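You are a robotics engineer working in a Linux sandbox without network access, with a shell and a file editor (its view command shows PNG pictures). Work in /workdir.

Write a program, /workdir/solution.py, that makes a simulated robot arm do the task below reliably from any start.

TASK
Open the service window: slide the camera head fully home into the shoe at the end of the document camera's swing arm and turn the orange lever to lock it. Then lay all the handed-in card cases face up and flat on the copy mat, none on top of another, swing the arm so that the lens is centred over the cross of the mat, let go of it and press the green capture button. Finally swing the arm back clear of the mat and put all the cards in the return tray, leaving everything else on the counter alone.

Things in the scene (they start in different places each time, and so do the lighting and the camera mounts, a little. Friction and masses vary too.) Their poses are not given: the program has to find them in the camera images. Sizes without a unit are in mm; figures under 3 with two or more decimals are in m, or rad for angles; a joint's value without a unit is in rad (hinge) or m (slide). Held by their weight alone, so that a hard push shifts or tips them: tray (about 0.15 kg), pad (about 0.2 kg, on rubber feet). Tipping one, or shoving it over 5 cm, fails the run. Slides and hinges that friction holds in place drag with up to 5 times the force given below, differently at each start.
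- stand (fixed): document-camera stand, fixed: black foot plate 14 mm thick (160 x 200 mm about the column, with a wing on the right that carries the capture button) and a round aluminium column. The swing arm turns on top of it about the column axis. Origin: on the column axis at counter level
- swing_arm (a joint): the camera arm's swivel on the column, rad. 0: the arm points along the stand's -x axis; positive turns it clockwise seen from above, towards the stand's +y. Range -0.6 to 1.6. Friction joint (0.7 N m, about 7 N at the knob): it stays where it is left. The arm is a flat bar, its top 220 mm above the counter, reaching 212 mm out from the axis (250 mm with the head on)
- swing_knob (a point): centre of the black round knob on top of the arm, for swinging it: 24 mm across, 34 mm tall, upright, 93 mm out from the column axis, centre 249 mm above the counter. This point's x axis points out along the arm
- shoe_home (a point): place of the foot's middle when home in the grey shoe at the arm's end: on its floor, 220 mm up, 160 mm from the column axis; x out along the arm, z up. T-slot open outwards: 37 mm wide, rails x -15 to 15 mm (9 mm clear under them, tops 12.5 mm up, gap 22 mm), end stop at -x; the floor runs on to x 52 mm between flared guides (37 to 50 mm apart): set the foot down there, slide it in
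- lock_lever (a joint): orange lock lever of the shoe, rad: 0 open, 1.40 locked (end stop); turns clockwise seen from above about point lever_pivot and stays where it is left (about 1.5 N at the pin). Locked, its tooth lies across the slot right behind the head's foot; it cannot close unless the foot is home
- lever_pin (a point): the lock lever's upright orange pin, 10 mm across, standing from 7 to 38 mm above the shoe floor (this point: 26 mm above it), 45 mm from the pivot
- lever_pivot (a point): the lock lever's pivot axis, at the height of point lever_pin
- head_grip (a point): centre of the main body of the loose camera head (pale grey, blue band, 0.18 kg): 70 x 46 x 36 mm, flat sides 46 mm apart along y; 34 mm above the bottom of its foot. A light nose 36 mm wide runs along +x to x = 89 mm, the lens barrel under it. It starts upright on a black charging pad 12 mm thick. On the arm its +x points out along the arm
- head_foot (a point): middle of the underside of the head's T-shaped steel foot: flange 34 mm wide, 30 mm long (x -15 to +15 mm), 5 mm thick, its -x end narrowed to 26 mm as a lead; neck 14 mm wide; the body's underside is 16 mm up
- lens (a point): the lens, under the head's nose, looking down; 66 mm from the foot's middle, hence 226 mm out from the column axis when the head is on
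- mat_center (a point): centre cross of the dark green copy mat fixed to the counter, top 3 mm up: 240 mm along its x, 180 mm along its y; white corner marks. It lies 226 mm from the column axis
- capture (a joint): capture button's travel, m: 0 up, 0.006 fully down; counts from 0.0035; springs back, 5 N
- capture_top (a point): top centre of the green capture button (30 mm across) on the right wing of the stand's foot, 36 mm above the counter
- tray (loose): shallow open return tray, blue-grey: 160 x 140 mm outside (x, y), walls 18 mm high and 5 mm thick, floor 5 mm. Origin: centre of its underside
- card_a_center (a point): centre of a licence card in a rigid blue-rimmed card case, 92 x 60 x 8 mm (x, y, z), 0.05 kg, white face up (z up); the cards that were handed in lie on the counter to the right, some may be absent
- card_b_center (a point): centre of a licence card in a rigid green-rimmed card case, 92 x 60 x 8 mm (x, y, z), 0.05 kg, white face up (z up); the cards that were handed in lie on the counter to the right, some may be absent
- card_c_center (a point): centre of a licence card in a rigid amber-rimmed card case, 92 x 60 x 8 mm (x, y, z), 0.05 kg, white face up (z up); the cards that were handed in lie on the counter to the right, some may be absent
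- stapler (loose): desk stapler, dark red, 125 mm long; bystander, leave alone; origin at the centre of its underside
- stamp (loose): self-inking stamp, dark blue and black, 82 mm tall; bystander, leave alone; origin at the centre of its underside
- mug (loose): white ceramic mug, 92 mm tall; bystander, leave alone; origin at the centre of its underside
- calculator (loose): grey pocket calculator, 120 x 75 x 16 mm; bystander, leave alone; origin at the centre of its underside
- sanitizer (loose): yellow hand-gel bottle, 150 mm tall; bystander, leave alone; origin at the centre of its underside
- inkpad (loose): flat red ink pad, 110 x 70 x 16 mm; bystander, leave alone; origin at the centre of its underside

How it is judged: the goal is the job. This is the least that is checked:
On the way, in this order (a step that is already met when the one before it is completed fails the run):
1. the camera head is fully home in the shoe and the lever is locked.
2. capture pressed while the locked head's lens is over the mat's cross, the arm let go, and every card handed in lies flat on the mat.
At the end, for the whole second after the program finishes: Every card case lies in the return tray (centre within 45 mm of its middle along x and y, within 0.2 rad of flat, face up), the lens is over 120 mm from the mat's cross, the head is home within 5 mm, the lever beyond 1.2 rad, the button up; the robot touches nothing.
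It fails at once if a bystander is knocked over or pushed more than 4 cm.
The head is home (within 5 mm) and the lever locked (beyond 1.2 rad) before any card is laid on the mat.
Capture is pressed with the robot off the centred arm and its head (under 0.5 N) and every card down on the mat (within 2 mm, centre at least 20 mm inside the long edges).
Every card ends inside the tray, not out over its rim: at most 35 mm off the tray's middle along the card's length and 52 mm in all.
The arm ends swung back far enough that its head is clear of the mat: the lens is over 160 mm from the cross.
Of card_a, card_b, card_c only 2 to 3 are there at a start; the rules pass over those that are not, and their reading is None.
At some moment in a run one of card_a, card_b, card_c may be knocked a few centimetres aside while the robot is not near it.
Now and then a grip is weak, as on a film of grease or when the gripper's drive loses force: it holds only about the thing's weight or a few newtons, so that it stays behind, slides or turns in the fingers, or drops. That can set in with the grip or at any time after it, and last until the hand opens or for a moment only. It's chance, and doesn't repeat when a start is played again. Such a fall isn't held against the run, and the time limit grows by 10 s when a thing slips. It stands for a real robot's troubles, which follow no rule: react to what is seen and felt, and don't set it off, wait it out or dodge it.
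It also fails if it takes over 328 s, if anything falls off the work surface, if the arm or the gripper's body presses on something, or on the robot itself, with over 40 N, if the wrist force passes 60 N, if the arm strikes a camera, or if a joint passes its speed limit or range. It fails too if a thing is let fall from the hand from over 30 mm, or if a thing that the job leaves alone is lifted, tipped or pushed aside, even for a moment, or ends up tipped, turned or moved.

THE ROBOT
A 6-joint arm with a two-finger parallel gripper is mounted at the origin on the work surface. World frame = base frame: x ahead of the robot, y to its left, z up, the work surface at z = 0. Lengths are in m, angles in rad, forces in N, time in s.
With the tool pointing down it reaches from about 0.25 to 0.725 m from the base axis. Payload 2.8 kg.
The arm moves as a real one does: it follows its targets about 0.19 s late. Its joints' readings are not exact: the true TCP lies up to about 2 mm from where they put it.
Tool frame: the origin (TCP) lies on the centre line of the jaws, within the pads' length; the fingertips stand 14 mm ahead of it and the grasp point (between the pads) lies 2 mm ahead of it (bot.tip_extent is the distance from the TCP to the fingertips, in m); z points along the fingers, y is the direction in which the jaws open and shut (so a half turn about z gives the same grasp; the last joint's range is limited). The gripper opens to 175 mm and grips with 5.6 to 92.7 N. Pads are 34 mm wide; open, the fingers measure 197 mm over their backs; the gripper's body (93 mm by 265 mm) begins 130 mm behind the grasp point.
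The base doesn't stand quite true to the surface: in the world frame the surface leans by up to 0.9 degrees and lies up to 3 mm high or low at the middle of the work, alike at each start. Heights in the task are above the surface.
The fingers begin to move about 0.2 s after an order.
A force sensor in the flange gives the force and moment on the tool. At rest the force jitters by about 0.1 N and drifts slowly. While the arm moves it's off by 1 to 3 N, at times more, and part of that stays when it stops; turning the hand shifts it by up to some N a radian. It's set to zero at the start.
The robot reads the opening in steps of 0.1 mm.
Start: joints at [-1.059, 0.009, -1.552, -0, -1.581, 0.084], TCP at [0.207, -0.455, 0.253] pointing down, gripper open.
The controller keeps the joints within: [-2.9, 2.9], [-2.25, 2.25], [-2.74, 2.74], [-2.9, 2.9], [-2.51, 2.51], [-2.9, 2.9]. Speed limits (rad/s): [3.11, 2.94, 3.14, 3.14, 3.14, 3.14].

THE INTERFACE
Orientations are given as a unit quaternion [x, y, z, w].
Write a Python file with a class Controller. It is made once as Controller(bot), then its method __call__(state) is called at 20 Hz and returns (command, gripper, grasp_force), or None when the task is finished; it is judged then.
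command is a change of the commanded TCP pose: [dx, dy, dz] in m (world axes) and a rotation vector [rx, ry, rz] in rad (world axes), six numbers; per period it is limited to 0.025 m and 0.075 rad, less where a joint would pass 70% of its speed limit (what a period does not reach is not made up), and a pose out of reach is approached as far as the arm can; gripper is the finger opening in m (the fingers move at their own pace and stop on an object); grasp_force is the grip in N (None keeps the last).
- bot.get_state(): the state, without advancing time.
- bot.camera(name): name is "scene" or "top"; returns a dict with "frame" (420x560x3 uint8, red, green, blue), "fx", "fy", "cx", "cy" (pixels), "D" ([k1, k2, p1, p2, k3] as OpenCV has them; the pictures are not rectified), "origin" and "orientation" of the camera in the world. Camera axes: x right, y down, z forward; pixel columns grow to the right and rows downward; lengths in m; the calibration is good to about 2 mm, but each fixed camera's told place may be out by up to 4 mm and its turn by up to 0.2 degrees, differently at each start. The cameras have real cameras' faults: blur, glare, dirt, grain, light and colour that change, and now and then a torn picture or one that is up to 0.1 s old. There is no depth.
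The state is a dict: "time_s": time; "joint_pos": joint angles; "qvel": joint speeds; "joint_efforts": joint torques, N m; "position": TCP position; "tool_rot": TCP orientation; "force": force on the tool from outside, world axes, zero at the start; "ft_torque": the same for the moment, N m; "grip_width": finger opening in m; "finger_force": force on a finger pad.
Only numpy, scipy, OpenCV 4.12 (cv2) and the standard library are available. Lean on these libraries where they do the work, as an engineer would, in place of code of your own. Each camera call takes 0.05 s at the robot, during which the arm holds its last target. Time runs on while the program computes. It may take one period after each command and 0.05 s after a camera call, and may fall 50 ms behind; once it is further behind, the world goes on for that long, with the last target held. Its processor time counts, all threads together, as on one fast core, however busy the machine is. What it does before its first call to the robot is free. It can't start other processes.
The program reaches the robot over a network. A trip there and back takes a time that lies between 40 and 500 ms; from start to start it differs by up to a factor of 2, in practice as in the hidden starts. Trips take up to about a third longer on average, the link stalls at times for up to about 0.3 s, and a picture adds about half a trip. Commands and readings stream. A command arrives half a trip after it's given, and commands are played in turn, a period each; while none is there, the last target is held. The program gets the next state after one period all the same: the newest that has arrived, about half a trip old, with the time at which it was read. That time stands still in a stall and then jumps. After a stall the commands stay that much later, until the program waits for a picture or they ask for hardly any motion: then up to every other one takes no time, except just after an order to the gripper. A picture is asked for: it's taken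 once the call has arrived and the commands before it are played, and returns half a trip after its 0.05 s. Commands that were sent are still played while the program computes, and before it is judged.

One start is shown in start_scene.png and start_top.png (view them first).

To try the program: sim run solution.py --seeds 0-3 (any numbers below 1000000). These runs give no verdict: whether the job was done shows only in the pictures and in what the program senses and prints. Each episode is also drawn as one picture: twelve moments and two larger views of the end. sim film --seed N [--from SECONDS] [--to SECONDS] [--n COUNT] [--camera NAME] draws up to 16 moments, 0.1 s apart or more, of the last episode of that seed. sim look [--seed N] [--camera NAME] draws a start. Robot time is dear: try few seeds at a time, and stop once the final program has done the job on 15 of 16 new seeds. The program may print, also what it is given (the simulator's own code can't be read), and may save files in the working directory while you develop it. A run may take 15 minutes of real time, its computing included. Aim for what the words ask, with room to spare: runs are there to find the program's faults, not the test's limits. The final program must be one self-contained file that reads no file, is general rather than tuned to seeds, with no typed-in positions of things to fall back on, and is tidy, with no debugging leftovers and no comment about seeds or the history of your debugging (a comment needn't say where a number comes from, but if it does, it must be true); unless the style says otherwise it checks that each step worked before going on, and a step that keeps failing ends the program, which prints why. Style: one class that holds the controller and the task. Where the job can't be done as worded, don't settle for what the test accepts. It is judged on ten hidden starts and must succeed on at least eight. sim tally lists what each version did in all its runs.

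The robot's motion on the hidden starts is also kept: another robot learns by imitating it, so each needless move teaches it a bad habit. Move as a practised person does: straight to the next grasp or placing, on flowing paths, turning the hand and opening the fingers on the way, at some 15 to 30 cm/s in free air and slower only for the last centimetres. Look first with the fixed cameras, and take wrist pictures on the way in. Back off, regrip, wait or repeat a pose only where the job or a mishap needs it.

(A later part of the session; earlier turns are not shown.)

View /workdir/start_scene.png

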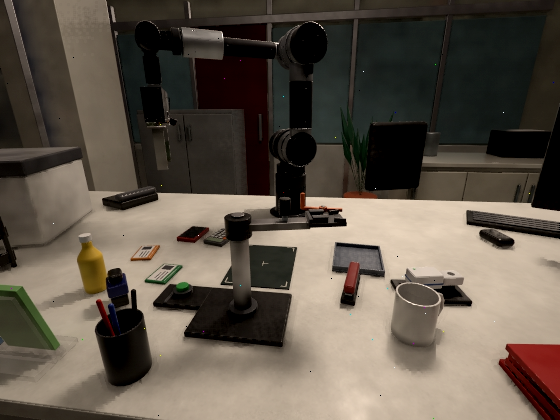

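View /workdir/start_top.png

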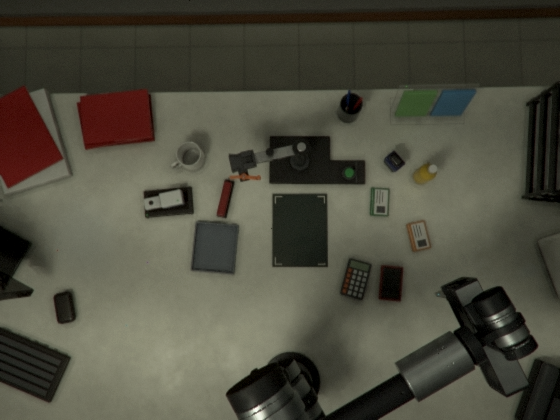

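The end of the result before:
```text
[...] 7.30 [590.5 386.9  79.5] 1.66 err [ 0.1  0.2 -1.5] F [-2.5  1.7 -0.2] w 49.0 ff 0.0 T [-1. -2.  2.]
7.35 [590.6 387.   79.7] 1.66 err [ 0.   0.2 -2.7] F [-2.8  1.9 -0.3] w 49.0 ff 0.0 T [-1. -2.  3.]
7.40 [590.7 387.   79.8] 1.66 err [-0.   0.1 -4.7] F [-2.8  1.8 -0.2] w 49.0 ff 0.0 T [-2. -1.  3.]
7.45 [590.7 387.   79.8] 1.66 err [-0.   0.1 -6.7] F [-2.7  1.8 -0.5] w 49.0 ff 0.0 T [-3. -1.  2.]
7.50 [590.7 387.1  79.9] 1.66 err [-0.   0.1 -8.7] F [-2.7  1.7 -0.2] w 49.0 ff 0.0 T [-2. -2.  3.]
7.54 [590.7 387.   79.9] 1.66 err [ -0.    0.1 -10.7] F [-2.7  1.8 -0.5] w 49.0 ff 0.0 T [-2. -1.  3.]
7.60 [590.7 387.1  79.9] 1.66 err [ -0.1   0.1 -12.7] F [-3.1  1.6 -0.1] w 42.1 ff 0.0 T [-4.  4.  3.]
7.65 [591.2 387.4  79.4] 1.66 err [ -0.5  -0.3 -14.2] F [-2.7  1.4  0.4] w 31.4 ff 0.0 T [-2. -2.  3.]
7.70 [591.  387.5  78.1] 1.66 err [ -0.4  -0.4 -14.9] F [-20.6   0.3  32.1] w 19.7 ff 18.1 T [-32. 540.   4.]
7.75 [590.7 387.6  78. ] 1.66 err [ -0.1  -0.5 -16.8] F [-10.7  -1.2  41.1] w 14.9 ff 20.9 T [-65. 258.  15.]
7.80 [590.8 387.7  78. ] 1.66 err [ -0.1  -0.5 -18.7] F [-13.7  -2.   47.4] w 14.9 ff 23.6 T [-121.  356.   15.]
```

```bash
cd /workdir && cat -n solution.py | sed -n 255,312p
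```

```bash
cd /workdir && cat -n solution.py | sed -n 559,860p
```

```bash
cd /workdir && cat -n solution.py | sed -n '860,$p'
```

```text
   255	
   256	    def put_head_back(self, grasp):
   257	        """Stands the head where it was taken from, gripping so lightly that it settles level."""
   258	        self.rise = 0.016 * (self.target[2] > SHOE[2])
   259	        if (yield from self.travel(grasp + [0, 0, 0.032, 0], holding=HEAD_WIDTH, weak_ok=True)):
   260	            self.grip_force = 8
   261	            yield from self.wait(0.2)
   262	            if self.holds(HEAD_WIDTH):
   263	                yield from self.shift(grasp, speed=0.04)
   264	                yield from self.settle()
   265	
   266	    def find_head_again(self):
   267	        found, share = self.fit_head([self.look("scene")], self.head, 0.0)
   268	        print("head again", found - self.head, share)
   269	        if share > 0.43 and np.linalg.norm((found - self.head)[:2]) < 0.005:
   270	            return
   271	        yield from self.stand_back(self.head)
   272	        self.head = self.find_head(self.look("top", 3), self.look("scene", 3))
   273	
   274	    def lock_lever(self):
   275	        """Pushes the pin round with the face of one finger, until the end stop is felt."""
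   276	        pivot, opened = self.on_arm(PIVOT), self.arm + LEVER_OPEN
   277	        ahead = self.heading(opened - LEVER_TRAVEL / 2 - np.pi / 2)
   278	        play = 0.008
   279	
   280	        def pin(turned):
   281	            return pivot[:3] + PIN_RADIUS * self.heading(opened - turned)
   282	
   283	        straddle = self.hand_pose(np.r_[pin(self.lever), opened - LEVER_TRAVEL / 2])
   284	        self.grip_force = 30
   285	        yield from self.travel(straddle, above=0.02, opening=PIN_WIDTH + 2 * play, arrive=0.03)
   286	        rest = self.force
   287	        arc = [np.r_[pin(turned) + play * ahead, straddle[3]] for turned in np.linspace(self.lever, LEVER_TRAVEL, 12)]
   288	        drag = 0.0
   289	        for self.target in self.timed(self.curve([straddle] + arc, [(0.002, 0.002)] * 11), 0.06, 0.3, arrive=0.015):
   290	            yield
   291	            drag = (rest - self.force) @ ahead
   292	            if drag > 25:
   293	                break
   294	        else:
   295	            stopped = yield from self.push(ahead, 0.012, 0.012, limit=6)
   296	            print("lever", stopped, drag, (self.pose[:3] - arc[-1][:3]) @ ahead / MM)
   297	        self.target[:2] = self.pose[:2] - 0.003 * ahead[:2]
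   298	        self.lever, self.rise = LEVER_TRAVEL, 0.035
   299	        yield
   300	        self.check_cards("top")
   301	
   302	    # ---------------------------------------------------------------- swing arm and button
   303	
   304	    def swing_arm(self, goal):
   305	        for _ in range(TRIES):
   306	            grasp = self.hand_pose(self.on_arm(KNOB), further=goal - self.arm)
   307	            yield from self.travel(grasp, above=0.034, opening=KNOB_WIDTH + 0.024)
   308	            rest = self.force
   309	            self.rise = 0.036
   310	            if not (yield from self.grip(KNOB_WIDTH, 30, "top")):
   311	                print("The knob is not in the hand.")
   312	                yield from self.release(self.width + 0.024)
```

```text
   559	    def bearing(self, pose):
   560	        """The angle at which the swing arm points at a place."""
   561	        return np.arctan2(pose[1] - self.stand[1], pose[0] - self.stand[0]) % (2 * np.pi)
   562	
   563	    def lever_pose(self, turned, angle=None):
   564	        return self.on_arm([*PIVOT[:2], 0], angle) + [0, 0, 0, LEVER_OPEN - turned]
   565	
   566	    def fixtures(self):
   567	        """The stand and all that it carries, as (parts, pose)."""
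   568	        bodies = [(STAND, self.stand), (ARM, self.on_arm(np.zeros(3))), (LEVER, self.lever_pose(self.lever))]
   569	        return bodies if self.head_out is None else bodies + [(HEAD, self.seated_head())]
   570	
   571	    def seated_head(self):
   572	        return self.on_arm(SHOE + [self.head_out, 0, 0])
   573	
   574	    def fingers(self, opening, closing_to=None):
   575	        """The two fingers as boxes, with the space they sweep in closing."""
   576	        inner, outer = (opening if closing_to is None else closing_to) / MM / 2, opening / MM / 2 + 11
   577	        return tuple((-17, 17, *sides, -self.tip / MM, 128, UNSEEN) for sides in ((inner, outer), (-outer, -inner)))
   578	
   579	    def robot(self):
   580	        """The parts of the robot that can get in the way of the cameras, as (parts, pose)."""
   581	        base, shoulder, elbow = self.joints[:3]
   582	        corner = UPPER_ARM * np.sin(shoulder) * self.heading(base) + [0, 0, SHOULDER_HEIGHT + UPPER_ARM * np.cos(shoulder)]
   583	        return [(HAND + self.fingers(self.width), self.pose),
   584	                (FOREARM, np.r_[corner, base, shoulder - elbow - np.pi / 2, 0])]
   585	
   586	    @staticmethod
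   587	    def prism(part):
   588	        """Counter-clockwise corners, bottom and top of a part, in m."""
   589	        if len(part) == 7:
   590	            x0, x1, y0, y1 = part[:4]
   591	            corners = np.array([[x0, y0], [x1, y0], [x1, y1], [x0, y1]])
   592	        else:
   593	            angles = np.linspace(0, 2 * np.pi, 16, endpoint=False)
   594	            corners = part[:2] + part[2] * np.c_[np.cos(angles), np.sin(angles)]
   595	        return corners * MM, part[-3] * MM, part[-2] * MM
   596	
   597	    def cloud(self, bodies, step=0.008):
   598	        """Points round the upper and lower rims of the bodies' parts."""
   599	        points = []
   600	        for parts, pose in bodies:
   601	            for part in parts:
   602	                corners, bottom, top = self.prism(part)
   603	                rim = np.vstack([np.linspace(a, b, int(np.ceil(np.linalg.norm(b - a) / step)), endpoint=False)
   604	                                 for a, b in zip(corners, np.roll(corners, -1, 0))])
   605	                points += [self.place(pose, np.c_[rim, np.full(len(rim), z)]) for z in {bottom, top}]
   606	        return np.vstack(points)
   607	
   608	    @staticmethod
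   609	    def gaps(poses, boxes, points):
   610	        """For each pose, the least distance from the points to the boxes that move with it."""
   611	        dx, dy, dz = (points[None, :, k] - poses[:, k, None] for k in range(3))
   612	        c, s = np.cos(poses[:, 3:4]), np.sin(poses[:, 3:4])
   613	        local = (c * dx + s * dy, c * dy - s * dx, dz)
   614	        squares = [sum((v - v.clip(box[2 * k] * MM, box[2 * k + 1] * MM)) ** 2 for k, v in enumerate(local))
   615	                   for box in boxes]
   616	        return np.sqrt(np.min(squares, axis=(0, 2), initial=1.0))
   617	
   618	    # ---------------------------------------------------------------- motion
   619	
   620	    def hand_pose(self, pose, further=0.0):
   621	        """Of two equal grasps half a turn apart, the one that keeps the last joint near mid-range."""
   622	        middle = np.arctan2(pose[1], pose[0]) - further / 2
   623	        return np.r_[pose[:3], middle + self.wrap(pose[3] - middle, np.pi)]
   624	
   625	    @staticmethod
   626	    def curve(points, cuts):
   627	        """A dense line through poses, each corner rounded from `cuts` (before, after) m off it."""
   628	        scale = np.array([1, 1, 1, TURN_RADIUS])
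   629	        points = np.array(points) * scale
   630	        u = np.linspace(0, 1, 16)[:, None]
   631	        line = [points[:1]]
   632	        for before, corner, after, cut in zip(points, points[1:], points[2:], cuts):
   633	            a, b = (corner + (p - corner) * min(1, d / (np.linalg.norm(p - corner) + 1e-9))
   634	                    for p, d in zip((before, after), cut))
   635	            line.append((1 - u) ** 2 * a + 2 * u * (1 - u) * corner + u ** 2 * b)
   636	        line = np.vstack(line + [points[-1:]])
   637	        length = np.r_[0, np.cumsum(np.linalg.norm(np.diff(line, axis=0), axis=1))]
   638	        even = np.linspace(0, length[-1], max(8, int(length[-1] / 0.002)))
   639	        return np.array([np.interp(even, length, column) for column in line.T]).T / scale
   640	
   641	    @staticmethod
   642	    def timed(line, speed=CRUISE, accel=ACCEL, leave=0.0, arrive=0.0):
   643	        """One pose per period along a dense line: easing in, through bends and into the end."""
   644	        steps = np.diff(line * [1, 1, 1, TURN_RADIUS], axis=0)
   645	        ds = np.linalg.norm(steps, axis=1) + 1e-9
   646	        s = np.r_[0, np.cumsum(ds)]
   647	        bend = np.r_[0, np.linalg.norm(np.diff(steps / ds[:, None], axis=0), axis=1) / ds[1:], 0]
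   648	        limit = np.minimum(np.minimum(speed, np.sqrt(1.5 * accel / (bend + 1e-6))),
   649	                           max(arrive, 0.02) + 5 * (s[-1] - s))
   650	        limit[0], limit[-1] = leave, arrive
   651	        v = np.sqrt((limit[None] ** 2 + 2 * accel * np.abs(s[:, None] - s[None])).min(1))
   652	        t = np.r_[0, np.cumsum(2 * ds / (v[1:] + v[:-1]))]
   653	        ticks = np.linspace(0, t[-1], int(np.ceil(t[-1] / PERIOD)) + 1)[1:]
   654	        return np.array([np.interp(ticks, t, column) for column in line.T]).T
   655	
   656	    def route(self, goal, above, opening, holding):
   657	        """The shortest arch to the goal that keeps the hand clear of everything tall.
   658	
   659	        It leaves straight up for at least self.rise and comes straight down for at least `above`.
   660	        """
   661	        start, rise, bend, scale = self.target, self.rise, 0.022, np.array([1, 1, 1, TURN_RADIUS])
   662	        obstacles = self.cloud(self.fixtures() + self.bottles, 0.012)
   663	        obstacles = obstacles[obstacles[:, 2] > 0.03]
   664	        boxes = HAND_ROOM + (self.fingers(holding, 0) if holding else self.fingers(opening))
   665	        if holding == HEAD_WIDTH:
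   666	            boxes += ((-35, 35, -23, 23, -HEAD_GRIP / MM, 17, UNSEEN),)
   667	        lowest = start[2] + rise + bend * (rise > 0), goal[2] + above + bend
   668	        levels = [[low] + [z for z in (0.11, 0.16, 0.21, 0.26, 0.315) if z > low + 0.015] for low in lowest]
   669	        arches = []
   670	        for up, down, bulge, crest in product(*levels, (0, 0.04, 0.08, 0.13), (0, 0.4)):
   671	            a, b = np.r_[start[:2], up, start[3]], np.r_[goal[:2], down, goal[3]]
   672	            middle = (a + b) / 2
   673	            middle[:2] *= 1 - bulge / np.linalg.norm(middle[:2])
   674	            middle[2] += crest * abs(up - down)
   675	            legs = [np.linalg.norm((middle - end) * scale) for end in (a, b)]
   676	            near = [min(0.09, 0.6 * leg) for leg in legs]
   677	            cuts = [(min(up - start[2] - rise, 0.12), near[0]), (legs[0] - near[0], legs[1] - near[1]),
   678	                    (near[1], min(down - goal[2] - above, 0.12))]
   679	            if (np.linalg.norm(middle[:2]) > 0.29 or not bulge) and (abs(up - down) > 0.04 or not crest):
   680	                arches.append((up + down + sum(legs), [start, a, middle, b, goal], cuts))
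   681	        best = -np.inf, None
   682	        for _, points, cuts in sorted(arches, key=lambda arch: arch[0])[:80]:
   683	            line = self.curve(points, cuts)
   684	            poses = line[::6]
   685	            aside = np.minimum(*(np.linalg.norm((poses - end)[:, :2], axis=1) for end in (start, goal)))
   686	            spare = self.gaps(poses, boxes, obstacles) - np.minimum(0.02, 0.2 * aside)
   687	            spare = spare[aside > 0.004].min(initial=1.0)
   688	            if spare > best[0]:
   689	                best = spare, line, points
   690	            if spare >= 0:
   691	                break
   692	        print("route", np.round(best[0], 4), np.round(best[2][1:4], 3).tolist())
   693	        return best[1]
   694	
   695	    def travel(self, goal, above=0.0, opening=None, arrive=0.0, holding=None, weak_ok=False):
   696	        """Moves to the goal, setting the fingers on the way.
   697	
   698	        When holding something that wide, it stops and returns False if the thing is lost or,
   699	        unless that is all right, if the grip stays weak.
   700	        """
   701	        opening = self.opening if opening is None else opening
   702	        if np.linalg.norm((goal - self.target)[:2]) < 0.008 and abs(goal[3] - self.target[3]) < 0.1:
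   703	            self.opening = opening
   704	            yield from self.shift(goal, arrive=arrive)
   705	            return True
   706	        free, weak = self.target[2] + self.rise - MM, 0
   707	        poses = self.timed(self.route(goal, above, opening, holding), arrive=arrive)
   708	        for step, self.target in enumerate(poses):
   709	            if self.target[2] > free:
   710	                self.opening = opening
   711	            yield
   712	            weak = weak + 1 if self.squeeze < 0.4 * self.grip_force and not weak_ok else 0
   713	            if holding and (weak >= 4 or not self.holds(holding)):
   714	                yield from self.brake(poses[step:])
   715	                return False
   716	        return True
   717	
   718	    def brake(self, ahead):
   719	        """Eases to a stop along the rest of a path, no lower than a little above where the hand is."""
   720	        self.target = np.r_[self.target[:2], max(self.target[2], self.pose[2] + 0.008), self.target[3]]
   721	        for at in np.cumsum(np.linspace(0.8, 0.2, 4)):
   722	            pose = np.array([np.interp(at, np.arange(len(ahead)), column) for column in ahead.T])
   723	            self.target = np.r_[pose[:2], max(pose[2], self.target[2]), pose[3]]
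   724	            yield
   725	
   726	    def stand_back(self, place, aside=0.0):
   727	        """Draws the hand in towards the base, out of the top camera's view of a place."""
   728	        bearing = np.arctan2(place[1], place[0]) + aside
   729	        goal = np.r_[0.29 * self.heading(bearing)[:2], np.clip(self.target[2], 0.11, 0.2), self.target[3]]
   730	        yield from self.travel(goal, above=-0.022)
   731	        yield from self.settle(0.01)
   732	        self.rise = 0.0
   733	
   734	    def shift(self, goal, **pace):
   735	        for self.target in self.timed(self.curve([self.target, goal], []), **pace):
   736	            yield
   737	
   738	    def wait(self, seconds):
   739	        for _ in range(round(seconds / PERIOD)):
   740	            yield
   741	
   742	    def settle(self, within=0.002, holding=None):
   743	        for _ in range(16):
   744	            if np.linalg.norm((self.pose - self.target)[:3]) < within or holding and not self.holds(holding):
   745	                return
   746	            yield
   747	
   748	    def push(self, direction, distance, speed, limit, brisk=0.0, yielding=False):
   749	        """Creeps along a direction until the force against it passes the limit; True if it does."""
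   750	        direction, rest, gone = np.asarray(direction, float), self.force, 0.0
   751	        while gone < distance:
   752	            step = PERIOD * np.clip(5 * (brisk - gone), speed, min(0.045, speed + 8 * gone))
   753	            gone += step
   754	            self.target = self.target + np.r_[step * direction, 0]
   755	            if yielding:
   756	                across = self.force - rest - ((self.force - rest) @ direction) * direction
   757	                self.target[:3] += np.array([0.03, 0.03, 0.01]) * MM * (across - across.clip(-1.5, 1.5))
   758	            yield
   759	            if (rest - self.force) @ direction > limit:
   760	                return True
   761	        return False
   762	
   763	    def holds(self, width):
   764	        return abs(self.width - width) < 0.004
   765	
   766	    def grip(self, width, force, camera=None):
   767	        """Closes the fingers, looking at the cards meanwhile. True if they hold something that wide."""
   768	        yield from self.settle(0.012)
   769	        self.opening, self.grip_force = 0.0, force
   770	        yield
   771	        if camera:
   772	            self.check_cards(camera)
   773	        last = np.inf
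   774	        for _ in range(24):
   775	            yield
   776	            if self.width < width + 0.004 and abs(last - self.width) < 0.0004:
   777	                break
   778	            last = self.width
   779	        return self.holds(width)
   780	
   781	    def release(self, opening, camera=None):
   782	        self.opening, held = opening, self.width
   783	        yield
   784	        if camera:
   785	            self.check_cards(camera)
   786	        for _ in range(20):
   787	            if self.width > held + MM:
   788	                return
   789	            yield
   790	
   791	    # ---------------------------------------------------------------- seeing
   792	
   793	    def look(self, name, frames=1):
   794	        shots = [self.bot.camera(name) for _ in range(frames)]
   795	        shot = shots[0]
   796	        self.sense(self.bot.get_state())
   797	        image = np.median([s["frame"] for s in shots], 0) if frames > 1 else shot["frame"]
   798	        image = np.sqrt(image.astype(np.float32) / 255)
   799	        return SimpleNamespace(
   800	            name=name, image=image, moved=False, cards=[], grey=cv2.transform(image, np.full((1, 3), 1 / 3)),
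   801	            white=np.minimum(np.minimum(image[..., 0], image[..., 1]), image[..., 2]),
   802	            origin=COUNTER_LEAN.inv().apply(shot["origin"] - COUNTER_ORIGIN),
   803	            axes=(COUNTER_LEAN.inv() * Rotation.from_quat(shot["orientation"])).as_matrix(),
   804	            focal=np.array([shot["fx"], shot["fy"]]), centre=np.array([shot["cx"], shot["cy"]]), k1=shot["D"][0])
   805	
   806	    def project(self, view, points, fix=None):
   807	        fix = self.camera_fix[view.name] if fix is None else fix
   808	        local = (points - view.origin - fix[:3]) @ (cv2.Rodrigues(fix[3:6])[0] @ view.axes)
   809	        flat = local[..., :2] / local[..., 2:]
   810	        return flat * (1 + view.k1 * (flat ** 2).sum(-1, keepdims=True)) * view.focal + view.centre
   811	
   812	    def sample(self, view, image, points):
   813	        pixels = self.project(view, points)
   814	        return map_coordinates(image, [pixels[..., 1], pixels[..., 0]], order=1, mode="nearest")
   815	
   816	    def plan_view(self, view, image, z, area, step):
   817	        """The image as a map of the level z over area (x0, x1, y0, y1), and the map's points."""
   818	        x, y = np.meshgrid(np.arange(*area[:2], step), np.arange(*area[2:], step))
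   819	        points = np.dstack([x, y, np.full_like(x, z)])
   820	        pixels = self.project(view, points).astype(np.float32)
   821	        return cv2.remap(image, pixels, None, cv2.INTER_LINEAR, borderMode=cv2.BORDER_REPLICATE), points
   822	
   823	    @staticmethod
   824	    def paint(look, step):
   825	        """A top view as a small image, and the place of each of its pixels."""
   826	        x0, x1, y0, y1, _ = look[0]
   827	        fine = np.zeros((2 * (y1 - y0), 2 * (x1 - x0)), np.float32)
   828	        for a, b, c, d, brightness in look:
   829	            fine[int(2 * (c - y0)):int(2 * (d - y0)), int(2 * (a - x0)):int(2 * (b - x0))] = brightness
   830	        size = round((x1 - x0) * MM / step), round((y1 - y0) * MM / step)
   831	        image = cv2.resize(cv2.GaussianBlur(fine, (0, 0), 3), size, interpolation=cv2.INTER_AREA)
   832	        x, y = np.meshgrid(*(lo + (np.arange(n) + 0.5) * (hi - lo) / n for lo, hi, n in ((x0, x1, size[0]), (y0, y1, size[1]))))
   833	        return image, np.dstack([x, y, 0 * x]) * MM
   834	
   835	    def search(self, view, image, look, z, yaws, step, area=(0.15, 0.9, -0.62, 0.62), detail=None):
   836	        """Places where a level top view matches the image, as (score, pose), best first."""
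   837	        plan, points = self.plan_view(view, np.log(image + 0.1), z, area, step)
   838	        template, cells = self.paint(look, step)
   839	        if detail:
   840	            plan, template = (image - cv2.GaussianBlur(image, (0, 0), detail / step) for image in (plan, template))
   841	        corners = np.array(list(product(area[:2], area[2:], [z])))
   842	        found = []
   843	        for yaw in yaws:
   844	            axes = self.axes([0, 0, 0, yaw])
   845	            low, high = (corners @ axes).min(0), (corners @ axes).max(0)
   846	            warp = np.c_[axes[:2, :2], (axes @ low - points[0, 0])[:2] / step]
   847	            turned = cv2.warpAffine(plan, warp, tuple(((high - low)[:2] / step).astype(int)),
   848	                                    flags=cv2.INTER_LINEAR | cv2.WARP_INVERSE_MAP, borderValue=float(plan.mean()))
   849	            score = cv2.matchTemplate(turned, template, cv2.TM_CCOEFF_NORMED)
   850	            for row, column in np.argwhere((score > 0.4) & (score == cv2.dilate(score, np.ones((9, 9))))):
   851	                centre = axes @ (low + [column * step, row * step, 0] - cells[0, 0])
   852	                if area[0] < centre[0] < area[1] and area[2] < centre[1] < area[3]:
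   853	                    found.append((score[row, column], np.r_[centre, yaw]))
   854	        distinct = []
   855	        for score, pose in sorted(found, key=lambda item: -item[0])[:150]:
   856	            if all(np.linalg.norm((pose - other)[:2]) > 0.03 for _, other in distinct):
   857	                distinct.append((score, pose))
   858	        return distinct
   859	
   860	    def hidden(self, points, eye, part, margin=0.002):
```

```text
   860	    def hidden(self, points, eye, part, margin=0.002):
   861	        """Which points a part, grown by a margin, hides from the eye, all in the part's frame."""
   862	        corners, bottom, top = self.prism(part)
   863	        sides = np.roll(corners, -1, 0) - corners
   864	        normals = np.c_[sides[:, 1], -sides[:, 0]] / np.linalg.norm(sides, axis=1)[:, None]
   865	        limits = np.r_[(normals * corners).sum(1), top, -bottom] + margin
   866	        normals = np.vstack([np.c_[normals, np.zeros(len(normals))], [0, 0, 1], [0, 0, -1]])
   867	        rate = (eye - points) @ normals.T + 1e-12
   868	        crossing = (limits - points @ normals.T) / rate
   869	        return np.where(rate < 0, crossing, 0).max(1).clip(0) < np.where(rate > 0, crossing, 1).min(1)
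   870	
   871	    def visible(self, view, points, bodies):
   872	        seen = np.ones(len(points), bool)
   873	        for parts, pose in bodies:
   874	            local, eye = self.to_frame(pose, points), self.to_frame(pose, view.origin)
   875	            for part in parts:
   876	                if part[-2] > part[-3]:
   877	                    seen &= ~self.hidden(local, eye, part)
   878	        return seen
   879	
   880	    def outline(self, part, eye):
   881	        """Points and directions along a part's silhouette, with the part on their left."""
   882	        corners, bottom, top = self.prism(part)
   883	        ahead = np.roll(corners, -1, 0)
   884	        sides = ahead - corners
   885	        facing = sides[:, 1] * (eye[0] - corners[:, 0]) > sides[:, 0] * (eye[1] - corners[:, 1])
   886	        facing &= top > bottom
   887	        edges = []
   888	        for i, (a, b) in enumerate(zip(corners, ahead)):
   889	            order = -1 if facing[i] else 1
   890	            if facing[i] != (eye[2] > top):
   891	                edges.append([[*a, top], [*b, top]][::order])
   892	            if facing[i] != (eye[2] < bottom):
   893	                edges.append([[*b, bottom], [*a, bottom]][::order])
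   894	            if facing[i] != facing[i - 1]:
   895	                edges.append([[*a, bottom], [*a, top]][::order])
   896	        edges = np.array(edges)
   897	        spans = edges[:, 1] - edges[:, 0]
   898	        lengths = np.linalg.norm(spans, axis=1)
   899	        counts = np.maximum(1, lengths // 0.005).astype(int)
   900	        index = np.repeat(np.arange(len(edges)), counts)
   901	        shares = np.concatenate([(np.arange(n) + 0.5) / n for n in counts])
   902	        return edges[index, 0] + shares[:, None] * spans[index], (spans / lengths[:, None])[index]
   903	
   904	    def edge_points(self, view, bodies, others):
   905	        """The bodies' visible outlines: owner, point, a point just ahead, and tone."""
   906	        rows = []
   907	        for owner, (parts, pose) in enumerate(bodies):
   908	            for part in (part for part in parts if part[-1] is not UNSEEN):
   909	                points, directions = self.outline(part, self.to_frame(pose, view.origin))
   910	                rows.append((owner, part, points, directions))
   911	        world = np.vstack([self.place(bodies[owner][1], points) for owner, _, points, _ in rows])
   912	        source = np.concatenate([np.full(len(row[2]), k) for k, row in enumerate(rows)])
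   913	        seen = np.ones(len(world), bool)
   914	        for parts, pose in bodies + others:
   915	            local, eye = self.to_frame(pose, world), self.to_frame(pose, view.origin)
   916	            for part in (part for part in parts if part[-2] > part[-3]):
   917	                own = np.array([row[1] is part or row[1][:4] == part[:4] for row in rows])[source]
   918	                seen &= own | ~self.hidden(local, eye, part, 0.0002 if parts is BANDED_HEAD else 0.002)
   919	        points, directions = (np.vstack([row[k] for row in rows])[seen] for k in (2, 3))
   920	        return SimpleNamespace(owner=np.array([row[0] for row in rows])[source][seen], points=points,
   921	                               ahead=points + MM * directions,
   922	                               tone=np.array([row[1][-1] for row in rows])[source][seen])
   923	
   924	    def posed(self, bodies, owner, points):
   925	        axes, origins = np.array([self.axes(pose) for _, pose in bodies]), np.array([pose[:3] for _, pose in bodies])
   926	        return np.einsum("nij,nj->ni", axes[owner], points) + origins[owner]
   927	
   928	    def match_edges(self, view, bodies, edges, reach, fix):
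   929	        """Adds to each outline point the image edge within reach (pixels) across it."""
   930	        at, ahead = (self.project(view, self.posed(bodies, edges.owner, p), fix) for p in (edges.points, edges.ahead))
   931	        along = (ahead - at) / np.linalg.norm(ahead - at, axis=1)[:, None]
   932	        edges.normal = np.c_[-along[:, 1], along[:, 0]]
   933	        offsets = np.arange(-reach - 0.75, reach + 0.76, 0.25)
   934	        across = at[:, None] + offsets[None, :, None] * edges.normal[:, None]
   935	        profile = np.mean([cv2.remap(view.grey, (across + k * along[:, None]).astype(np.float32), None, cv2.INTER_CUBIC)
   936	                           for k in (-1, 0, 1)], 0)
   937	        slope, offsets = profile[:, 6:] - profile[:, :-6], offsets[4:-4]
   938	        strength = np.where(edges.tone[:, None] == EITHER, np.abs(slope), -slope * edges.tone[:, None])
   939	        left, middle, right = strength[:, :-2], strength[:, 1:-1], strength[:, 2:]
   940	        peaks = middle.clip(0) * (middle > left) * (middle >= right)
   941	        best = np.arange(len(at)), np.argmax(peaks * np.exp(-0.5 * (offsets / reach) ** 2), 1)
   942	        shift = np.clip((left - right)[best] / (2 * (left - 2 * middle + right)[best] - 1e-9), -0.5, 0.5)
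   943	        edges.pixel = at + (offsets[best[1]] + 0.25 * shift)[:, None] * edges.normal
   944	        edges.weight = np.clip((peaks[best] - 0.015) / 0.08, 0, 1)
   945	        edges.sign = np.sign(slope[:, 1:-1][best])
   946	        return edges
   947	
   948	    def fit(self, views, build, guess, spread, reaches=(3, 1.5), others=(), cameras=False):
   949	        """Fits the outlines of build(parameters) to the images, if asked with the cameras' poses.
   950	
   951	        Returns the parameters and the share of the outline points that lie on an edge.
   952	        """
   953	        count = len(guess)
   954	        camera_spread = np.r_[[2.3 * MM] * 3, [0.002] * 3] * cameras
   955	        mean = np.r_[guess, np.concatenate([np.r_[self.camera_fix[v.name], 0.2] for v in views])]
   956	        scale = np.r_[spread, np.tile(np.r_[camera_spread, 0.3], len(views))]
   957	        free = np.flatnonzero(scale)
   958	
   959	        def unpack(unknown):
   960	            values = mean.copy()
   961	            values[free] += unknown * scale[free]
   962	            return values[:count], values[count:].reshape(-1, 7)
   963	
   964	        def misses(unknown):
   965	            parameters, fixes = unpack(unknown)
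   966	            bodies = build(parameters)
   967	            # Bright areas bleed into dark ones, by fix[6] pixels.
   968	            return np.concatenate([
   969	                ((self.project(v, self.posed(bodies, e.owner, e.points), fix) - e.pixel) * e.normal).sum(1) - e.sign * fix[6]
   970	                for v, e, fix in zip(views, edges, fixes)])
   971	
   972	        def residuals(unknown):
   973	            miss = misses(unknown) / (0.3 * reach)
   974	            return np.r_[weights * np.sign(miss) * np.sqrt(np.log1p(miss ** 2)) * 0.3 * reach / 1.5, unknown]
   975	
   976	        unknown = np.zeros(len(free))
   977	        edges = [self.edge_points(view, build(mean[:count]), list(others)) for view in views]
   978	        for reach in reaches:
   979	            parameters, fixes = unpack(unknown)
   980	            for view, e, fix in zip(views, edges, fixes):
   981	                self.match_edges(view, build(parameters), e, reach, fix)
   982	            weights = np.concatenate([e.weight for e in edges])
   983	            unknown = least_squares(residuals, unknown, max_nfev=8, ftol=1e-3).x
   984	        parameters, fixes = unpack(unknown)
   985	        for view, fix in zip(views, fixes):
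   986	            self.camera_fix[view.name] = fix[:6]
   987	        return parameters, np.mean((np.abs(misses(unknown)) < 0.7) & (weights > 0.2))
   988	
   989	    # ---------------------------------------------------------------- finding things
   990	
   991	    @staticmethod
   992	    def level(x, y, yaw, z=0.0):
   993	        return np.array([x, y, z, yaw])
   994	
   995	    @staticmethod
   996	    def first(name, matches, wanted=lambda pose: True):
   997	        for _, pose in matches:
   998	            if wanted(pose):
   999	                return pose
  1000	        raise RuntimeError(f"the {name} is not to be seen")
  1001	
  1002	    def survey(self):
  1003	        top, scene = self.look("top", 3), self.look("scene", 3)
  1004	        self.find_fixtures(top, scene)
  1005	        self.tray, self.head = self.find_tray(top, scene), self.find_head(top, scene)
  1006	        self.cards = [SimpleNamespace(number=number, pose=pose, seen=set(), lost=False, fell=False)
  1007	                      for number, pose in enumerate(self.find_cards(top, 0.0)[:3])]
  1008	        if len(self.cards) < 2:
  1009	            raise RuntimeError("fewer than two cards are to be seen")
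  1010	        self.track_cards(scene)
  1011	        self.find_bystanders(top)
  1012	        print("survey", self.stand, self.mat, self.arm, self.tray, self.head, [c.pose for c in self.cards], [b[1] for b in self.bottles])
  1013	
  1014	    def find_fixtures(self, top, scene):
  1015	        """Finds stand, mat and swing arm, and trues both cameras on them and on the robot's hand."""
  1016	        ahead, level = np.arange(-0.48, 0.5, 0.06), self.level
  1017	        stand = self.first("stand", self.search(top, top.grey, STAND_LOOK, 0.014, ahead, 0.005))
  1018	        mat = self.first("mat", self.search(top, top.grey, MAT_LOOK, MAT_TOP, ahead, 0.005),
  1019	                         lambda pose: abs(np.linalg.norm((pose - stand)[:2]) - LENS_RADIUS) < 0.02)
  1020	        found, _ = self.fit([top], lambda v: [(STAND, level(*v[:3])), (MAT, level(*v[3:]))],
  1021	                            np.r_[stand[[0, 1, 3]], mat[[0, 1, 3]]], [0.01, 0.01, 0.1] * 2, (4, 2))
  1022	        self.stand = level(*found[:3])
  1023	        arm = max(self.stand[3] + np.pi - np.arange(-0.6, 1.6, 0.01), key=lambda angle: self.orange(top, 0.0, angle))
  1024	        found, share = self.fit(
  1025	            [top, scene],
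  1026	            lambda v: [(STAND, level(*v[:3])), (MAT, level(*v[3:6])), (ARM, level(*v[:2], v[6])), (HAND, self.pose)],
  1027	            np.r_[found, arm], [0.01, 0.01, 0.1] * 2 + [0.1], (5, 3, 1.5), cameras=True)
  1028	        if share < 0.4:
  1029	            raise RuntimeError("the stand and the mat do not look as they should")
  1030	        self.stand, self.mat, self.arm = level(*found[:3]), level(*found[3:6]), found[6]
  1031	
  1032	    def find_tray(self, top, scene):
  1033	        tray = self.first("tray", self.search(top, top.grey, TRAY_LOOK, 0.018, np.arange(-1.5, 1.6, 0.1), 0.005),
  1034	                          lambda pose: np.hypot(*pose[:2]) < REACH
  1035	                          and min(np.linalg.norm((pose - other)[:2]) for other in (self.stand, self.mat)) > 0.19)
  1036	        fits = [self.fit([top, scene], lambda v: [(TRAY, self.level(*v))], tray[[0, 1, 3]] + [0, 0, turn],
  1037	                         [0.01, 0.01, 0.1], (4, 2.5, 1.5)) for turn in (0, np.pi / 2)]
  1038	        return self.level(*max(fits, key=lambda fitted: fitted[1])[0])
  1039	
  1040	    def fit_head(self, views, guess, rise):
  1041	        """Fits the upright head near a guess, its height free by about `rise`: (pose, share that fits)."""
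  1042	        return self.fit(views, lambda v: [(BANDED_HEAD, v)], guess, [0.005, 0.005, rise, 0.1], (4, 2.5, 1.5),
  1043	                        others=self.robot() + self.fixtures())
  1044	
  1045	    def find_head(self, top, scene):
  1046	        best = None, 0.0
  1047	        for look, z in zip(HEAD_LOOKS, (PAD_TOP, 0.0)):
  1048	            matches = self.search(top, top.grey, look, z + 0.052, np.arange(0, 6.28, 0.13), 0.005, area=(0.2, 0.85, -0.1, 0.62))
  1049	            for _, pose in matches[:4]:
  1050	                found, share = self.fit_head([top, scene], pose - [0, 0, 0.052, 0], 0.004)
  1051	                print("head", found, share)
  1052	                best = max(best, (found, share), key=lambda fitted: fitted[1])
  1053	                if share > 0.5:
  1054	                    break
  1055	            if best[1] > 0.5:
  1056	                break
  1057	        found, share = best
  1058	        if share < 0.38:
  1059	            raise RuntimeError("the camera head is not to be seen standing upright")
  1060	        found[2] = PAD_TOP if found[2] > PAD_TOP / 2 else 0.0
  1061	        return found
  1062	
  1063	    def find_bystanders(self, top):
  1064	        """Notes the outlines of whatever else lies on the counter, and the tall yellow bottle."""
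  1065	        area, step = (0.15, 0.8, -0.62, 0.62), 0.003
  1066	        plan, points = self.plan_view(top, top.white, 0.016, area, step)
  1067	        outlines = points[cv2.Canny((100 * np.log(plan + 0.05) + 250).clip(0, 255).astype(np.uint8), 70, 100, L2gradient=True) > 0]
  1068	        known = [(((-54, 54, -38, 38, 0, 20, UNSEEN),), card.pose) for card in self.cards]
  1069	        known += [(((-130, 130, -100, 100, 0, 20, UNSEEN),), self.mat), (((-90, 90, -80, 80, 0, 20, UNSEEN),), self.tray)]
  1070	        self.clutter = outlines[self.visible(top, outlines, known + self.fixtures() + self.robot())]
  1071	        plan, points = self.plan_view(top, top.image, 0.07, area, step)
  1072	        plan = plan / np.median(plan, axis=(0, 1))
  1073	        yellow = cv2.GaussianBlur(np.minimum(plan[..., 0], plan[..., 1]) - plan[..., 2], (0, 0), 5)
  1074	        self.bottles = [(BOTTLE, np.r_[points[np.unravel_index(yellow.argmax(), yellow.shape)][:2], 0, 0])]
  1075	
  1076	    def orange(self, view, turned, angle):
  1077	        """How well orange in the picture matches the lever's handle, at given lever and arm angles."""
  1078	        along = np.linspace(-0.035 if self.head_out is None else 0.008, 0.045, 17)
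  1079	        handle = self.place(self.lever_pose(turned, angle), np.c_[along, 0 * along, 0 * along + 0.231])
  1080	        return np.percentile(self.sample(view, view.image[..., 0], handle) - self.sample(view, view.image[..., 2], handle), 30)
  1081	
  1082	    def fit_arm(self, views, angle, out):
  1083	        """((arm angle, the head's way from home), share of the outline that fits) near a guess."""
  1084	        return self.fit(views, lambda v: [(ARM, self.on_arm(np.zeros(3), v[0])), (HEAD, self.on_arm(SHOE + [v[1], 0, 0], v[0]))],
  1085	                        [angle, out], [0.03, 0.005], others=self.robot() + [(STAND, self.stand)])
  1086	
  1087	    def inspect_arm(self, views):
  1088	        """Measures the arm's angle and the head's seat, and returns the last view used."""
  1089	        for _ in range(2):
  1090	            found, share = self.fit_arm(views, self.arm, self.head_out)
  1091	            if share < 0.45:
  1092	                found, share = max((self.fit_arm(views, self.arm + turn, self.head_out) for turn in np.arange(-0.24, 0.25, 0.06)),
  1093	                                   key=lambda fitted: fitted[1])
  1094	            print("inspect", found - [self.arm, 0], share)
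  1095	            if share > 0.33:
  1096	                self.arm, self.head_out = found
  1097	                return views[-1]
  1098	            views = [self.look("top", 3)]
  1099	        raise RuntimeError("the head is not to be seen on the swing arm")
  1100	
  1101	    def inspect_shoe(self, guesses):
  1102	        """How far the head is from home, seen from the side; None if it is not seen in the shoe."""
  1103	        for _ in range(2):
  1104	            view = self.look("scene")
  1105	            found, share = max((self.fit_arm([view], self.arm, out) for out in guesses), key=lambda fitted: fitted[1])
  1106	            print("shoe", found - [self.arm, 0], share)
  1107	            if share > 0.42:
  1108	                self.arm = found[0]
  1109	                return found[1]
  1110	        return None
  1111	
  1112	    def head_in_hand(self, twist):
  1113	        """((the head's slip along itself, its slip upwards, its tip), share of its outline that fits)."""
  1114	        for _ in range(2):
  1115	            view = self.look("scene")
  1116	            held = self.pose - [0, 0, HEAD_GRIP, twist]
  1117	            found, share = self.fit([view], lambda v: [(BANDED_HEAD, np.r_[self.from_frame(held, [v[0], 0, v[1]]), v[2], 0])],
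  1118	                                    np.zeros(3), [0.005, 0.005, 0.1], (4, 2, 1.5), others=self.robot() + self.fixtures())
  1119	            if share > 0.5:
  1120	                break
  1121	        return found, share
  1122	
  1123	    def align_card(self, view, pose, covers=()):
  1124	        """Refines a card's pose on the detail of its print: (score, pose, share of it in view)."""
  1125	        template, cells = self.paint(CARD_LOOK, 0.0025)
  1126	        cells = cells + [0, 0, CARD_THICK]
  1127	        blockers = self.fixtures() + self.robot() + list(covers)
  1128	        seen = self.visible(view, self.place(pose, cells[::2, ::2].reshape(-1, 3)), blockers)
  1129	        seen = np.kron(seen.reshape(cells[::2, ::2].shape[:2]), np.ones((2, 2), bool))[:len(template), :template.shape[1]]
  1130	        if seen.mean() < 0.3:
  1131	            return 0.0, pose, seen.mean()
  1132	        cover = cv2.GaussianBlur(seen.astype(np.float32), (0, 0), 4) + 1e-6
  1133	
  1134	        def detail(patch):
  1135	            patch = (patch - cv2.GaussianBlur(patch * seen, (0, 0), 4) / cover)[seen]
  1136	            return (patch - patch.mean()) / (patch.std() + 0.002)
  1137	
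  1138	        wanted = detail(template)
  1139	        steps = np.array([[MM, 0, 0, 0], [0, MM, 0, 0], [0, 0, 0, 0.03]])
  1140	        result = minimize(
  1141	            lambda shift: -np.mean(wanted * detail(self.sample(view, view.white, self.place(pose + shift @ steps, cells)))),
  1142	            np.zeros(3), method="Nelder-Mead",
  1143	            options={"initial_simplex": np.vstack([np.zeros(3), 2 * np.eye(3)]), "xatol": 0.3, "fatol": 0.01, "maxfev": 70})
  1144	        return -result.fun, pose + result.x @ steps, seen.mean()
  1145	
  1146	    def find_cards(self, view, z, **where):
  1147	        """Poses of the cards that lie at about the level z, best match first."""
  1148	        matches = self.search(view, view.white, CARD_LOOK, z + CARD_THICK, np.arange(-3.1, 3.1, 0.17), 0.004, detail=0.012, **where)
  1149	        aligned = [self.align_card(view, pose - [0, 0, CARD_THICK, 0]) for _, pose in matches[:6]]
  1150	        return [pose for score, pose, share in aligned if score > CARD_MATCH[view.name] and share > 0.55]
  1151	
  1152	    def relocate(self, card, view, reach):
  1153	        """Looks round its last place for a card that has moved. True if it is found."""
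  1154	        x, y, z = card.pose[:3]
  1155	        others = [other for other in self.cards if other is not card]
  1156	        for pose in self.find_cards(view, z, area=(x - reach, x + reach, y - reach, y + reach)):
  1157	            if not any(np.linalg.norm((pose - other.pose)[:2]) < 0.012 and abs(self.wrap(pose[3] - other.pose[3])) < 0.2
  1158	                       for other in others):
  1159	                print("  moved", card.number, (pose - card.pose) / MM)
  1160	                self.cards = others + [card]
  1161	                card.pose, card.seen, card.lost = pose, set(), False
  1162	                under = [other.pose[2] + CARD_THICK for other in self.beneath(card) if self.carries(other.pose, pose)]
  1163	                pose[2] = max(under + [self.floor(pose[None, :3])])
  1164	                card.pose = self.align_card(view, pose)[1]
  1165	                return True
  1166	        return False
  1167	
  1168	    def track_cards(self, view):
  1169	        """Follows the cards that are in view, and returns those that are gone from their places."""
  1170	        gone = []
  1171	        for index, card in enumerate(self.cards):
  1172	            covers = [(CARD, np.r_[other.pose[:2], card.pose[2] + CARD_THICK, other.pose[3]])
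  1173	                      for other in self.cards[index + 1:] if self.overlap(card.pose, other.pose)]
  1174	            score, pose, share = self.align_card(view, card.pose, covers)
  1175	            print("  track", view.name, card.number, round(score, 2), round(share, 2), np.round((pose - card.pose) / MM, 1))
  1176	            if score > CARD_MATCH[view.name]:
  1177	                card.lost = False
  1178	                card.seen.add(view.name)
  1179	                view.cards += [card.number] * self.on_mat(card)
  1180	                moved = np.linalg.norm((pose - card.pose) * [1, 1, 0, 0.04]) > 0.005
  1181	                if share > 0.6 and (moved or view.name == "top"):
  1182	                    card.pose, view.moved = pose, view.moved or moved
  1183	            elif share >= 0.3 and score < CARD_MATCH[view.name] - 0.18 and (
  1184	                    view.name == "top" or view.name in card.seen or self.on_mat(card)):
  1185	                gone.append(card)
  1186	        return gone
  1187	
  1188	    def check_cards(self, camera):
  1189	        """Brings the cards' poses up to date from one camera, and returns the view."""
  1190	        view = self.look(camera)
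  1191	        if self.track_cards(view):
  1192	            view = self.look(camera)    # the first picture may have been torn
  1193	            for card in self.track_cards(view):
  1194	                print("A card has been moved.")
  1195	                card.lost, view.moved = not self.relocate(card, view, 0.16), True
  1196	        return view
```

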